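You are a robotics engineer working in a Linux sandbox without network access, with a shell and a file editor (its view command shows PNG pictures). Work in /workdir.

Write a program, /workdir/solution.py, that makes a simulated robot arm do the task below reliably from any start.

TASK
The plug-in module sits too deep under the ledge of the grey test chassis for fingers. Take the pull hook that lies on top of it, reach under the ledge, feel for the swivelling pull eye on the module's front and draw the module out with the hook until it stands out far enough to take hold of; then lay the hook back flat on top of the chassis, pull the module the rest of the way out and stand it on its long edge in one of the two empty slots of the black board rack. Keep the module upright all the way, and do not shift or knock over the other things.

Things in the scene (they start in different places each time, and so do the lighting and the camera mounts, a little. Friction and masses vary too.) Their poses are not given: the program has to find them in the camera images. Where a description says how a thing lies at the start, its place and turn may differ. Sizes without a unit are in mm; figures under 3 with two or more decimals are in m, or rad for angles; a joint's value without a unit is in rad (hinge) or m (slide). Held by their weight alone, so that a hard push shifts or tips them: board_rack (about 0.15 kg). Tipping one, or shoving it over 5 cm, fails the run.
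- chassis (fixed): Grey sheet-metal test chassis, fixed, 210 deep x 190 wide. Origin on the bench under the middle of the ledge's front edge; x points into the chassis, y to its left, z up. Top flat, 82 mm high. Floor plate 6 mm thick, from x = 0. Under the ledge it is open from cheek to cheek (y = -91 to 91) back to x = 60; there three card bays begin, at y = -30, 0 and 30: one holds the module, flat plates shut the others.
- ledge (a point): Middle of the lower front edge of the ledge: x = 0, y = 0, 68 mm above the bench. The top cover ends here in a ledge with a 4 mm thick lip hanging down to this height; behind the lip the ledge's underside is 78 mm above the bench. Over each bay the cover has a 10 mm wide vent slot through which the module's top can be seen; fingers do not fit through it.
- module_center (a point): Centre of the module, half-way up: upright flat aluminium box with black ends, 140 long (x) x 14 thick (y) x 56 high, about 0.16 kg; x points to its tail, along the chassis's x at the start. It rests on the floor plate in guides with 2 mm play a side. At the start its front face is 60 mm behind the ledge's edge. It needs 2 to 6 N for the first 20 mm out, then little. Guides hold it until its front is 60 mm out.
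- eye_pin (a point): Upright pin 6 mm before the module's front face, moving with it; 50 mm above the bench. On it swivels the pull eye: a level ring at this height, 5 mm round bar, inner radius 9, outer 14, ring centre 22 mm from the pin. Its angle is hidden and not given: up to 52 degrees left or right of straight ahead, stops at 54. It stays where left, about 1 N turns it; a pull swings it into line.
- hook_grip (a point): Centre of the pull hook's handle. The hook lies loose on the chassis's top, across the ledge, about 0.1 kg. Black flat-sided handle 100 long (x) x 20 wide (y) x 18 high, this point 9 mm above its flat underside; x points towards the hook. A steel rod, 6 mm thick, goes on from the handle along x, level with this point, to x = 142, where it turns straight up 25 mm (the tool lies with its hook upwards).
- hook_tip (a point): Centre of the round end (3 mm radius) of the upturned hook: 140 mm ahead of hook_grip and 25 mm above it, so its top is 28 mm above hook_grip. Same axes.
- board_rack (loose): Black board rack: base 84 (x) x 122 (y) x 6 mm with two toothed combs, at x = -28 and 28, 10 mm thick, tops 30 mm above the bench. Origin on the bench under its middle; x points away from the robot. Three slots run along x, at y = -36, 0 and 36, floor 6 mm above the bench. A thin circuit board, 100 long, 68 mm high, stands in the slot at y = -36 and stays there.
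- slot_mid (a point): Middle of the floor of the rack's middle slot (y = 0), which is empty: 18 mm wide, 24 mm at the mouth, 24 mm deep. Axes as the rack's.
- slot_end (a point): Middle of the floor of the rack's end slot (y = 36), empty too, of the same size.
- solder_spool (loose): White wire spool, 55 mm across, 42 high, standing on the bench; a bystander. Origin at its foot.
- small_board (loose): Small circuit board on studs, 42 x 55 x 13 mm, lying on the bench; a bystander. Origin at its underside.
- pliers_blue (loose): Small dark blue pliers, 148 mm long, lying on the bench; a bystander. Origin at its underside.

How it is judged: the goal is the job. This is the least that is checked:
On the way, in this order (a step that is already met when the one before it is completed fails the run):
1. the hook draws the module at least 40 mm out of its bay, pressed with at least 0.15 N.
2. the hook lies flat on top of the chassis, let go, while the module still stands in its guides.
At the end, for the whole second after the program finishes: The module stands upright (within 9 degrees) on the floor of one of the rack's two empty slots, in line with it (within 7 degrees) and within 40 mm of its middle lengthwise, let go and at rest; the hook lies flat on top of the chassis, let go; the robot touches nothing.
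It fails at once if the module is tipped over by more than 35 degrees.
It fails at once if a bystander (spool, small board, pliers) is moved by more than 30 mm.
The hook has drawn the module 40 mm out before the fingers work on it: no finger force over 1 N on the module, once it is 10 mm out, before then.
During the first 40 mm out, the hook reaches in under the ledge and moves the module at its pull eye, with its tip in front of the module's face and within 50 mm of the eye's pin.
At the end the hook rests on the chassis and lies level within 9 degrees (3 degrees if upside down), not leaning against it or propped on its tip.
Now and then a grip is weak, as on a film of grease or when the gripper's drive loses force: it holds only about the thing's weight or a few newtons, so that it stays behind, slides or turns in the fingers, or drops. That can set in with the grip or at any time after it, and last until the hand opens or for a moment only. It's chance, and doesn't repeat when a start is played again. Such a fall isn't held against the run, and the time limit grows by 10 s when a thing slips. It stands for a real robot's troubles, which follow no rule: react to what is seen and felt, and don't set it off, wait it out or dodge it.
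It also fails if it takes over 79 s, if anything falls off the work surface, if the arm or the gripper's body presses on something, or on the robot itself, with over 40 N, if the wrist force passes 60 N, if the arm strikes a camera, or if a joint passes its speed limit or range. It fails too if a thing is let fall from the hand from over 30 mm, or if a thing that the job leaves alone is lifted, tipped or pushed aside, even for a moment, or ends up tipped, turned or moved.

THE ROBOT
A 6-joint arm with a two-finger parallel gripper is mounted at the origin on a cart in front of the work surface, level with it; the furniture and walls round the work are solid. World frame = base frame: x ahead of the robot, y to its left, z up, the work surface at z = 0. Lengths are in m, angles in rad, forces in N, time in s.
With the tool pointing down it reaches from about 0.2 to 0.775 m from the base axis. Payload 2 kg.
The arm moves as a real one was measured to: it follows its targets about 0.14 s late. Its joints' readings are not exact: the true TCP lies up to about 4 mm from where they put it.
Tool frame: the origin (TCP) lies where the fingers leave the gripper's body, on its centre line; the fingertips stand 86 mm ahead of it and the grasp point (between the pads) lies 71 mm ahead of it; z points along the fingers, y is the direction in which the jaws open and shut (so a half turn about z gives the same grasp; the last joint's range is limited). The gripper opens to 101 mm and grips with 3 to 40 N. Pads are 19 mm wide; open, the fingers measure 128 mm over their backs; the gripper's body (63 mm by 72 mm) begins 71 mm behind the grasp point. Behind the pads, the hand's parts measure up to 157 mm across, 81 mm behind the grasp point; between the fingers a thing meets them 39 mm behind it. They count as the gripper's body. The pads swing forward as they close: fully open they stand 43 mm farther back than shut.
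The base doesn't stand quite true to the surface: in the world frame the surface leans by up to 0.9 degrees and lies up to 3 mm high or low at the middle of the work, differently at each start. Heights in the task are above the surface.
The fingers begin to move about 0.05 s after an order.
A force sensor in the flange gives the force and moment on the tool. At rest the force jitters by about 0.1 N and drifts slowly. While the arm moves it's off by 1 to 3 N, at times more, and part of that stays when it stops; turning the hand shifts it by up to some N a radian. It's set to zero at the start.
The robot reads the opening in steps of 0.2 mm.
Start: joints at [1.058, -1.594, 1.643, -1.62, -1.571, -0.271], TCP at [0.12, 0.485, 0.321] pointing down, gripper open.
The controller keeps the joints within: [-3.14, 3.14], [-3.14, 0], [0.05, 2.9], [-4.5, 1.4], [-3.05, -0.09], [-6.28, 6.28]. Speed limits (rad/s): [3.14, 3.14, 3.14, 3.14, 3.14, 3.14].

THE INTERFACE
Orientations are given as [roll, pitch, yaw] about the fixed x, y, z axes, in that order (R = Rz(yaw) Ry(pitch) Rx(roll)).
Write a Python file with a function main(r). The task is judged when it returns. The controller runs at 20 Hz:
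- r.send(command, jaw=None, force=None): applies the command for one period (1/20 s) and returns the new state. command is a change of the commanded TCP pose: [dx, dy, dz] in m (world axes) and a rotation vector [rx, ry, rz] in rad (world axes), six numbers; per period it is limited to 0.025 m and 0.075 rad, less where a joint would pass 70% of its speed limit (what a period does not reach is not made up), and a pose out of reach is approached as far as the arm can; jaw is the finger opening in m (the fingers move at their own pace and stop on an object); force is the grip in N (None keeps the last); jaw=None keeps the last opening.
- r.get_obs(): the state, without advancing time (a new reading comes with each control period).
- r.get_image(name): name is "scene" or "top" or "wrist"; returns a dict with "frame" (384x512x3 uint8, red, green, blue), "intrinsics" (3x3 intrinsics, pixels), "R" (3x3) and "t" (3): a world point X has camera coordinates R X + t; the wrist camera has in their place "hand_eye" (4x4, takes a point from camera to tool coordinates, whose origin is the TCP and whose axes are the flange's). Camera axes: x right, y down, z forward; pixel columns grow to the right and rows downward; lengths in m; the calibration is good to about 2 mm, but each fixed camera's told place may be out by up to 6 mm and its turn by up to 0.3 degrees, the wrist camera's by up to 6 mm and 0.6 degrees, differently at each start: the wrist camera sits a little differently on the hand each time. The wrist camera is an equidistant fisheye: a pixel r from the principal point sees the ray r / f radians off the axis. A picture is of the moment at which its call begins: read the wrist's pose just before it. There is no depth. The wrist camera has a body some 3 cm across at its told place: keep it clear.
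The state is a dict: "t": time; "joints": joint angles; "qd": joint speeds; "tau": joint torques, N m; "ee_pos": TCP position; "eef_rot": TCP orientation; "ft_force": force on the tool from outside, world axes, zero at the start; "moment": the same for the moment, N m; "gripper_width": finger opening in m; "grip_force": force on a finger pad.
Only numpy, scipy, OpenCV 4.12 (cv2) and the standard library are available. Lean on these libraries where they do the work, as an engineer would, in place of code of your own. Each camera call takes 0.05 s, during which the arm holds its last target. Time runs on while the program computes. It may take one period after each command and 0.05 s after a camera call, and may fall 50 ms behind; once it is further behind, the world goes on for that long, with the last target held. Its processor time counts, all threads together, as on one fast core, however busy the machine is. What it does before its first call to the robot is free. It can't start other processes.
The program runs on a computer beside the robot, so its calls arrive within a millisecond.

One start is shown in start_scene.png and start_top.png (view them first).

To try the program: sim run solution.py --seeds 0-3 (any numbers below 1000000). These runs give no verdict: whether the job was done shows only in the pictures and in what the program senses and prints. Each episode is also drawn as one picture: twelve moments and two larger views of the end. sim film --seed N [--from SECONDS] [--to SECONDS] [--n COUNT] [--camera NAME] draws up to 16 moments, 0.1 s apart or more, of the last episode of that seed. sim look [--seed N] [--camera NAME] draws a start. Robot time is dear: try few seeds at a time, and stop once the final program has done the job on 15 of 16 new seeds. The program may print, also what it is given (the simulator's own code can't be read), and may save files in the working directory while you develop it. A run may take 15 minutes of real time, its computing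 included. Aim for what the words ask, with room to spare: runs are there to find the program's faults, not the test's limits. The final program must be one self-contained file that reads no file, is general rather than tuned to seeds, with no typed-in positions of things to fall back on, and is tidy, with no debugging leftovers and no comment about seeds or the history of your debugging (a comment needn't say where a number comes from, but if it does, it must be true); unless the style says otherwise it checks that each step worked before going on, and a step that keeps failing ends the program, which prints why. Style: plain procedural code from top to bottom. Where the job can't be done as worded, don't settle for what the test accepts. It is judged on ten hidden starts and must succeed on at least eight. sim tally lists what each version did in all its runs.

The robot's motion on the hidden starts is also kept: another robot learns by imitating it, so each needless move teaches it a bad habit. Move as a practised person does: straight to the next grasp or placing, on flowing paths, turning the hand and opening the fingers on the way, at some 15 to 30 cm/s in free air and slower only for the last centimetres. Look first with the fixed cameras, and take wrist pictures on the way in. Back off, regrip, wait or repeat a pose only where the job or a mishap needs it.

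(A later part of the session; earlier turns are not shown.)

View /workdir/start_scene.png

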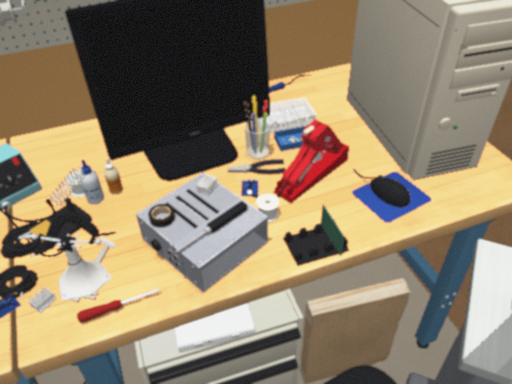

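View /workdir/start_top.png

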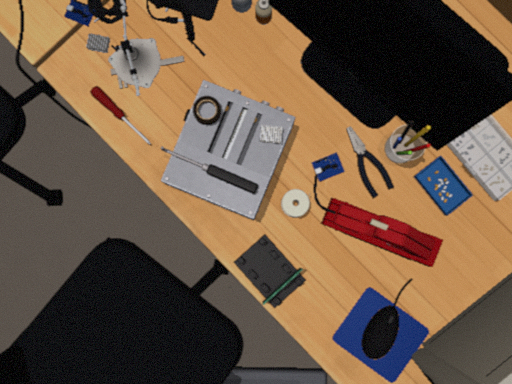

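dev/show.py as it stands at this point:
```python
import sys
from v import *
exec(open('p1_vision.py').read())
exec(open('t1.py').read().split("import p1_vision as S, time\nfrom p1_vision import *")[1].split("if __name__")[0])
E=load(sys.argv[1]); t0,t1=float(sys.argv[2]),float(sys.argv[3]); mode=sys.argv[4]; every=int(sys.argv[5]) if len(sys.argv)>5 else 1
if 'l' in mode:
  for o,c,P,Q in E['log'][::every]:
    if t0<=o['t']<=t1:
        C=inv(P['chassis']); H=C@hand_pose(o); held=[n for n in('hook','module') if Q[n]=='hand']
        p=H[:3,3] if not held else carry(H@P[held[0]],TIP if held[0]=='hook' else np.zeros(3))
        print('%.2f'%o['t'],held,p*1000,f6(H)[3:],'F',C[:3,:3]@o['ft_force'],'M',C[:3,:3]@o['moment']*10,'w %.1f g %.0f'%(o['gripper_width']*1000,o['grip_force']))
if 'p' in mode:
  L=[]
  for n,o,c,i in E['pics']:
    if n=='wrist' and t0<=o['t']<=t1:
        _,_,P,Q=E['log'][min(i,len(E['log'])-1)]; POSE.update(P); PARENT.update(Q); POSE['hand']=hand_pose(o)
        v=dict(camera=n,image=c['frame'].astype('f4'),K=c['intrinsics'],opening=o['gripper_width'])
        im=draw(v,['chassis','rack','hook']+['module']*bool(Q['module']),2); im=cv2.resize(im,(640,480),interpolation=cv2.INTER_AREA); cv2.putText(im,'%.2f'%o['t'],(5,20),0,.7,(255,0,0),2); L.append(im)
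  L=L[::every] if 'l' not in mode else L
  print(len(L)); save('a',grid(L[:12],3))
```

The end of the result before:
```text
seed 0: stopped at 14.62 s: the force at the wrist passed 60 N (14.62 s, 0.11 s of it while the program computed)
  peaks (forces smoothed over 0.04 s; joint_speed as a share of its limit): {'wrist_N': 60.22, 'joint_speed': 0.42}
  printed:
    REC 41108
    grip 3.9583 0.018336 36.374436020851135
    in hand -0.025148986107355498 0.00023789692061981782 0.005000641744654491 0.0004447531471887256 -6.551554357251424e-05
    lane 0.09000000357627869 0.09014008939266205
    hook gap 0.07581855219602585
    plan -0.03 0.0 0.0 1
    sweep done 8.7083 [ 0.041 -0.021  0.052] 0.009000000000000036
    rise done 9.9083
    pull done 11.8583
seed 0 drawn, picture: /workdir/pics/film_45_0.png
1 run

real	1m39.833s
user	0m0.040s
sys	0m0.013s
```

```bash
cd /workdir/dev; cp data/r_41108.pkl data/r_weak1.pkl; python3 show.py 41108 3.6 15 l 2;  python3 show.py 41108 3 15 p 2
```

View /workdir/pics/a.png

View /workdir/pics/film_45_0.png

```text
3.61 [] [ 47.58 -10.63  88.17] [-0.    0.02 75.33] F [ 3.7  -0.07 -1.4 ] M [ 0.1  -1.38 -0.17] w 42.0 g 0
3.71 [] [ 47.5  -10.7   86.17] [ 0.    0.02 75.32] F [ 3.89 -0.05 -0.68] M [ 0.19 -1.34 -0.21] w 36.9 g 0
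3.81 [] [ 47.52 -10.69  85.66] [-0.    0.01 75.32] F [ 3.81 -0.11 -0.75] M [ 0.14 -1.26 -0.25] w 24.3 g 0
3.91 [] [ 47.79 -10.63  85.98] [-0.06 -0.02 75.32] F [ 3.52 -0.34  4.17] M [-1.41 -0.25 -0.1 ] w 18.3 g 36
4.01 ['hook'] [ 76.87 100.48 115.97] [-0.06 -0.02 75.32] F [4.2  0.02 2.52] M [-0.16 -2.   -0.31] w 18.3 g 36
4.11 ['hook'] [ 76.6  100.41 115.93] [-0.    0.01 75.32] F [ 3.83  0.2  -1.4 ] M [ 0.28 -1.4  -0.15] w 19.7 g 9
4.26 ['hook'] [ 76.58 100.35 119.51] [-0.02  0.09 75.28] F [ 5.22 -0.19 -1.62] M [ 0.19 -2.31 -0.19] w 19.7 g 8
4.36 ['hook'] [ 76.48  99.47 125.03] [-0.03  0.04 74.53] F [ 4.71 -0.02 -2.02] M [ 0.27 -2.88 -0.03] w 19.5 g 8
4.46 ['hook'] [ 75.52  96.14 129.46] [-0.03 -0.01 72.  ] F [ 6.19  0.95 -0.74] M [ 0.72 -3.52 -0.23] w 19.3 g 7
4.61 ['hook'] [ 73.19  87.93 132.19] [-0.07 -0.03 66.46] F [6.19 0.52 2.42] M [ 0.63 -3.63 -0.21] w 0.4 g 1
4.71 ['hook'] [ 69.73  77.94 132.09] [-0.01 -0.01 60.58] F [ 6.87 -1.43  0.87] M [ 0.05 -2.53 -0.45] w 0.0 g 0
4.86 ['hook'] [ 63.08  61.59 132.04] [-0.08  0.04 52.03] F [ 8.18 -1.93 -0.75] M [-0.33 -2.36 -0.52] w -0.0 g 0
4.96 ['hook'] [ 59.11  50.68 132.04] [-0.05  0.02 46.81] F [ 8.78 -1.86 -0.03] M [-0.42 -3.54 -0.6 ] w -0.0 g 0
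5.06 ['hook'] [ 52.64  35.99 132.01] [-0.02  0.02 40.26] F [ 9.65 -3.45 -1.04] M [-1.   -2.9  -0.76] w -0.0 g 0
5.21 ['hook'] [ 42.23  16.09 131.97] [-0.1  -0.1  31.89] F [10.39 -4.38 -0.68] M [-1.18 -3.09 -0.82] w -0.0 g 0
5.31 ['hook'] [ 35.55   2.94 131.96] [-0.07 -0.09 26.72] F [12.25 -4.82 -1.59] M [-1.18 -4.51 -1.03] w -0.0 g 0
5.41 ['hook'] [ 25.4  -14.3  132.02] [-0.03 -0.06 20.19] F [ 9.93 -4.95 -0.99] M [-1.87 -3.48 -0.99] w -0.0 g 0
5.56 ['hook'] [ 10.09 -36.91 131.73] [-0.16 -0.17 11.88] F [11.27 -6.61  0.62] M [-2.28 -3.57 -1.15] w -0.0 g 0
5.66 ['hook'] [  0.91 -49.94 130.86] [-0.1  -0.17  7.15] F [12.19 -7.15  0.85] M [-2.64 -4.   -1.32] w -0.0 g 0
5.76 ['hook'] [ -8.36 -61.8  125.18] [-0.04 -0.13  2.9 ] F [10.96 -8.68  0.43] M [-2.94 -2.7  -1.27] w -0.0 g 0
5.91 ['hook'] [-13.76 -68.51 111.23] [-0.05 -0.11  0.47] F [11.77 -9.1   1.61] M [-3.05 -3.7  -1.39] w -0.0 g 0
6.01 ['hook'] [-14.33 -69.43  96.15] [-0.02 -0.1   0.13] F [11.34 -7.97  0.47] M [-2.92 -3.86 -1.31] w -0.0 g 0
6.11 ['hook'] [-14.71 -69.81  79.23] [-0.02 -0.04  0.03] F [11.38 -8.54  0.31] M [-3.02 -3.79 -1.39] w -0.0 g 0
6.26 ['hook'] [-13.96 -69.86  61.19] [-0.02 -0.01  0.01] F [10.34 -9.29 -0.25] M [-2.85 -2.88 -1.3 ] w -0.0 g 0
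6.36 ['hook'] [ -7.8  -69.9   54.76] [-0.02  0.01  0.01] F [11.06 -9.14 -0.47] M [-3.03 -3.25 -1.35] w -0.0 g 0
6.51 ['hook'] [  6.01 -69.9   52.39] [-0.01 -0.01 -0.01] F [10.3  -9.57 -0.34] M [-3.09 -3.77 -1.13] w -0.0 g 0
6.61 ['hook'] [ 14.69 -69.87  52.12] [-0.01 -0.01  0.  ] F [10.49 -8.94 -0.56] M [-3.01 -3.2  -1.23] w -0.0 g 0
6.71 ['hook'] [ 26.18 -69.88  52.14] [-0.   -0.03  0.  ] F [12.06 -8.16  0.22] M [-2.79 -4.14 -1.28] w -0.0 g 0
6.86 ['hook'] [ 38.28 -70.    51.94] [-0.07 -0.11 -0.04] F [11.4  -8.54  0.08] M [-2.78 -4.29 -1.18] w -0.0 g 0
6.96 ['hook'] [ 41.67 -69.95  51.98] [-0.05 -0.09 -0.03] F [11.07 -9.31  0.04] M [-3.38 -4.2  -1.36] w -0.0 g 0
7.06 ['hook'] [ 42.57 -68.59  51.97] [-0.04 -0.07 -0.03] F [10.93 -9.36 -0.06] M [-3.59 -3.82 -1.23] w -0.0 g 0
7.16 ['hook'] [ 42.63 -64.98  51.99] [-0.03 -0.06 -0.02] F [11.5  -8.61  0.82] M [-3.32 -3.96 -1.21] w -0.0 g 0
7.26 ['hook'] [ 42.4  -60.31  51.99] [-0.02 -0.05 -0.01] F [11.44 -8.86 -0.69] M [-3.06 -4.06 -1.41] w -0.0 g 0
7.36 ['hook'] [ 42.13 -55.41  52.  ] [-0.02 -0.05 -0.01] F [11.61 -9.18 -0.04] M [-3.16 -3.96 -1.26] w -0.0 g 0
7.46 ['hook'] [ 41.85 -50.43  52.  ] [-0.01 -0.04 -0.01] F [11.51 -8.89 -0.38] M [-3.2  -4.11 -1.38] w -0.0 g 0
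7.56 ['hook'] [ 41.56 -45.45  52.02] [-0.01 -0.04 -0.01] F [11.61 -8.48 -0.08] M [-3.01 -3.91 -1.23] w -0.0 g 0
7.66 ['hook'] [ 41.29 -40.58  52.02] [-0.   -0.03 -0.  ] F [11.6  -8.85 -0.31] M [-2.82 -4.06 -1.37] w -0.0 g 0
7.76 ['hook'] [ 41.09 -36.83  52.01] [ 0.   -0.03  0.  ] F [11.55 -8.39 -0.13] M [-2.7  -4.05 -1.31] w -0.0 g 0
7.86 ['hook'] [ 41.01 -34.59  52.  ] [-0.   -0.03  0.  ] F [12.07 -8.91  0.38] M [-2.97 -4.08 -1.43] w -0.0 g 0
7.96 ['hook'] [ 41.   -32.92  51.99] [-0.   -0.03 -0.  ] F [11.36 -9.29 -0.22] M [-3.21 -3.95 -1.25] w -0.0 g 0
8.06 ['hook'] [ 41.01 -31.37  52.01] [-0.   -0.03 -0.  ] F [11.83 -8.67 -0.31] M [-2.97 -4.02 -1.35] w -0.0 g 0
8.16 ['hook'] [ 41.   -29.86  52.01] [ 0.   -0.03 -0.  ] F [11.59 -9.06 -0.22] M [-2.92 -3.95 -1.35] w -0.0 g 0
8.26 ['hook'] [ 41.   -28.34  52.02] [-0.   -0.03 -0.  ] F [11.76 -9.28  0.1 ] M [-3.16 -3.89 -1.3 ] w -0.0 g 0
8.36 ['hook'] [ 41.01 -26.85  52.03] [ 0.   -0.03 -0.  ] F [11.64 -9.97  0.23] M [-3.26 -3.91 -1.31] w -0.0 g 0
8.46 ['hook'] [ 40.99 -25.35  52.02] [-0.   -0.03 -0.  ] F [11.4  -9.14  0.12] M [-3.08 -4.07 -1.18] w -0.0 g 0
8.56 ['hook'] [ 40.99 -23.87  52.  ] [-0.   -0.02 -0.  ] F [11.44 -8.84  0.07] M [-2.97 -3.79 -1.35] w -0.0 g 0
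8.66 ['hook'] [ 40.99 -22.4   52.01] [-0.   -0.03 -0.  ] F [11.44 -9.64 -0.48] M [-3.2  -3.84 -1.29] w -0.0 g 0
8.76 ['hook'] [ 40.98 -21.43  52.  ] [-0.   -0.03  0.  ] F [11.78 -8.66 -0.26] M [-3.01 -3.98 -1.29] w -0.0 g 0
8.86 ['hook'] [ 41.04 -21.16  51.53] [ 0.   -0.04  0.  ] F [11.47 -8.98  0.02] M [-2.91 -3.98 -1.26] w -0.0 g 0
8.96 ['hook'] [ 41.09 -21.56  48.53] [ 0.01 -0.05  0.  ] F [11.42 -9.82  0.34] M [-3.23 -3.84 -1.29] w -0.0 g 0
9.06 ['hook'] [ 41.03 -21.87  43.81] [ 0.   -0.04 -0.  ] F [10.77 -9.72 -0.03] M [-3.6  -3.83 -1.24] w -0.0 g 0
9.16 ['hook'] [ 40.93 -19.76  40.64] [-0.01 -0.01 -0.01] F [11.72 -8.74 -0.02] M [-3.46 -3.91 -1.27] w -0.0 g 0
9.26 ['hook'] [ 40.95 -15.29  39.93] [-0.01 -0.01 -0.01] F [11.44 -8.95  0.32] M [-2.68 -3.97 -1.34] w -0.0 g 0
9.36 ['hook'] [ 40.92 -12.27  41.03] [-0.01 -0.01  0.  ] F [11.91 -7.92 -0.68] M [-2.54 -4.12 -1.4 ] w -0.0 g 0
9.46 ['hook'] [ 40.94 -11.3   43.5 ] [-0.   -0.02  0.01] F [11.51 -9.3  -0.27] M [-3.   -3.82 -1.39] w -0.0 g 0
9.56 ['hook'] [ 41.   -11.06  46.42] [-0.   -0.03  0.  ] F [11.61 -8.92 -0.62] M [-3.08 -3.92 -1.34] w -0.0 g 0
9.66 ['hook'] [ 41.01 -11.01  49.39] [ 0.   -0.03 -0.  ] F [11.92 -9.7  -0.24] M [-3.27 -3.97 -1.31] w -0.0 g 0
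9.76 ['hook'] [ 41.02 -11.01  52.39] [-0.   -0.03 -0.  ] F [11.88 -9.07 -0.53] M [-3.09 -3.96 -1.35] w -0.0 g 0
9.86 ['hook'] [ 41.04 -10.99  55.3 ] [ 0.   -0.03 -0.  ] F [11.17 -8.89 -0.15] M [-3.05 -4.04 -1.36] w -0.0 g 0
9.96 ['hook'] [ 41.05 -10.98  57.24] [ 0.   -0.04 -0.  ] F [11.59 -9.46  0.08] M [-3.08 -4.   -1.34] w -0.0 g 0
10.06 ['hook'] [ 40.71 -11.25  57.87] [ 0.01 -0.04 -0.  ] F [11.79 -8.19 -0.1 ] M [-2.77 -4.25 -1.4 ] w -0.0 g 0
10.21 ['hook'] [ 37.2  -13.53  57.99] [-0.02 -0.02 -0.02] F [11.45 -8.75 -0.69] M [-2.89 -4.13 -1.39] w -0.0 g 0
10.31 ['hook'] [ 33.86 -15.66  58.03] [-0.01 -0.02 -0.02] F [12.23 -8.95 -0.02] M [-2.7  -4.4  -1.37] w -0.0 g 0
10.41 ['hook'] [ 29.07 -18.65  58.01] [-0.01 -0.02 -0.01] F [11.18 -8.32 -0.06] M [-2.87 -3.98 -1.35] w -0.0 g 0
10.56 ['hook'] [ 23.44 -22.21  57.95] [-0.02 -0.05 -0.02] F [12.03 -8.32  0.13] M [-2.78 -4.4  -1.32] w -0.0 g 0
10.66 ['hook'] [ 18.91 -25.05  57.94] [-0.01 -0.04 -0.01] F [13.05 -9.05  0.14] M [-3.1  -4.2  -1.44] w -0.0 g 0
10.81 ['hook'] [ 12.24 -28.8   58.06] [-0.02 -0.07 -0.01] F [11.71 -9.21  0.24] M [-3.26 -3.93 -1.27] w -0.0 g 0
10.91 ['hook'] [  8.08 -29.67  58.07] [-0.02 -0.06 -0.01] F [12.88 -8.56 -0.46] M [-3.14 -4.46 -1.39] w -0.0 g 0
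11.01 ['hook'] [  2.42 -29.92  58.03] [-0.01 -0.04 -0.01] F [12.02 -8.86 -0.54] M [-3.05 -3.96 -1.3 ] w -0.0 g 0
11.16 ['hook'] [ -5.62 -29.92  58.12] [-0.01 -0.05  0.  ] F [11.33 -8.67 -0.93] M [-3.16 -4.4  -1.32] w -0.0 g 0
11.26 ['hook'] [-12.73 -29.99  58.1 ] [-0.01 -0.05 -0.01] F [11.96 -9.67  0.1 ] M [-3.15 -4.75 -1.32] w -0.0 g 0
11.36 ['hook'] [-23.69 -29.97  58.05] [-0.01 -0.03 -0.01] F [11.53 -9.28 -0.18] M [-3.03 -3.94 -1.3 ] w -0.0 g 0
11.51 ['hook'] [-38.24 -29.85  58.1 ] [-0.   -0.03  0.  ] F [11.85 -8.6  -0.95] M [-3.1  -3.97 -1.35] w -0.0 g 0
11.61 ['hook'] [-46.91 -29.92  58.12] [-0.   -0.03 -0.01] F [11.67 -9.28  0.09] M [-2.93 -4.64 -1.37] w -0.0 g 0
11.71 ['hook'] [-58.34 -29.93  58.05] [-0.   -0.02 -0.01] F [12.17 -8.85  0.02] M [-2.91 -4.01 -1.37] w -0.0 g 0
11.86 ['hook'] [-70.74 -29.91  58.06] [ 0.   -0.03  0.01] F [11.33 -9.11 -0.1 ] M [-3.09 -3.6  -1.34] w -0.0 g 0
11.96 ['hook'] [-74.41 -29.9   58.1 ] [ 0.   -0.03  0.01] F [12.26 -8.35 -0.41] M [-2.94 -3.7  -1.33] w -0.0 g 0
12.06 ['hook'] [-74.62 -29.96  57.7 ] [ 0.   -0.03  0.01] F [11.71 -8.48 -0.5 ] M [-3.05 -3.57 -1.37] w -0.0 g 0
12.21 ['hook'] [-72.21 -29.94  55.64] [ 0.01 -0.04 -0.  ] F [11.5  -8.95  0.69] M [-2.93 -4.11 -1.33] w -0.0 g 0
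12.31 ['hook'] [-71.25 -29.92  50.21] [ 0.01 -0.05 -0.  ] F [11.64 -8.43  0.41] M [-2.82 -4.26 -1.26] w -0.0 g 0
12.41 ['hook'] [-72.42 -30.01  43.69] [-0.   -0.02 -0.01] F [11.51 -8.68 -1.05] M [-2.92 -4.94 -1.29] w -0.0 g 0
12.56 ['hook'] [-79.99 -30.07  40.09] [-0.01 -0.01 -0.01] F [11.94 -7.98 -0.64] M [-3.   -4.95 -1.25] w -0.0 g 0
12.66 ['hook'] [-88.47 -30.13  43.27] [-0.03  0.03 -0.01] F [12.07 -8.91 -1.16] M [-3.03 -3.73 -1.42] w -0.0 g 0
12.81 ['hook'] [-95.31 -29.81  61.72] [ 0.01 -0.03  0.01] F [11.12 -8.17 -0.76] M [-2.64 -3.93 -1.3 ] w -0.0 g 0
12.91 ['hook'] [-96.38 -29.85  78.93] [-0.04  0.04  0.07] F [11.12 -9.07 -1.62] M [-3.25 -3.25 -1.27] w -0.0 g 0
13.01 ['hook'] [-93.61 -27.75 102.19] [ 0.01 -0.05  0.85] F [11.94 -9.4   0.6 ] M [-2.95 -3.35 -1.34] w -0.0 g 0
13.16 ['hook'] [-83.13 -20.68 123.69] [ 0.02 -0.11  3.98] F [10.98 -7.73  0.78] M [-2.71 -3.12 -1.23] w -0.0 g 0
13.26 ['hook'] [-71.68 -12.28 129.25] [-0.02 -0.07  7.73] F [ 9.56 -7.44  0.14] M [-2.92 -1.98 -1.19] w -0.0 g 0
13.36 ['hook'] [-53.31   1.03 131.65] [-0.04 -0.08 13.68] F [11.82 -6.45 -0.15] M [-2.27 -3.85 -1.11] w -0.0 g 0
13.51 ['hook'] [-30.04  18.34 132.06] [-0.07 -0.06 21.8 ] F [ 9.77 -4.69 -0.28] M [-1.86 -3.52 -0.94] w -0.0 g 0
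13.61 ['hook'] [-17.07  29.17 132.2 ] [-0.08 -0.05 26.96] F [ 8.62 -4.4  -0.93] M [-1.7  -2.12 -0.78] w -0.0 g 0
13.71 ['hook'] [ -0.91  42.24 132.37] [-0.09 -0.05 33.48] F [ 9.11 -3.87 -0.62] M [-1.13 -3.82 -0.77] w -0.0 g 0
13.86 ['hook'] [ 16.26  56.55 132.1 ] [-0.1  -0.02 41.19] F [ 6.53 -2.82 -0.16] M [-0.99 -1.15 -0.72] w -0.0 g 0
13.96 ['hook'] [ 28.79  67.1  132.37] [-0.09 -0.04 47.38] F [ 5.89 -2.9   1.42] M [-0.53 -2.48 -0.56] w -0.0 g 0
14.06 ['hook'] [ 41.24  76.78 132.29] [-0.09 -0.03 53.76] F [ 5.87 -0.1   0.22] M [-0.44 -2.43 -0.39] w -0.0 g 0
14.21 ['hook'] [ 54.55  86.67 132.03] [-0.04 -0.02 61.28] F [ 5.   -0.14 -0.08] M [-0.18 -0.39 -0.37] w -0.0 g 0
14.31 ['hook'] [ 64.02  93.34 132.1 ] [-0.04 -0.03 67.1 ] F [4.75 0.55 0.53] M [ 0.11 -2.51 -0.23] w -0.0 g 0
14.41 ['hook'] [ 72.02  97.79 131.51] [-0.1  -0.08 71.78] F [ 2.54 -1.32 16.43] M [-5.16  7.28 -1.22] w -0.0 g 8
14.56 ['hook'] [ 77.53 100.38 131.26] [-0.38 -0.22 74.65] F [-5.94 -5.3  48.24] M [-18.22  25.88  -2.58] w 0.2 g 24
12
```

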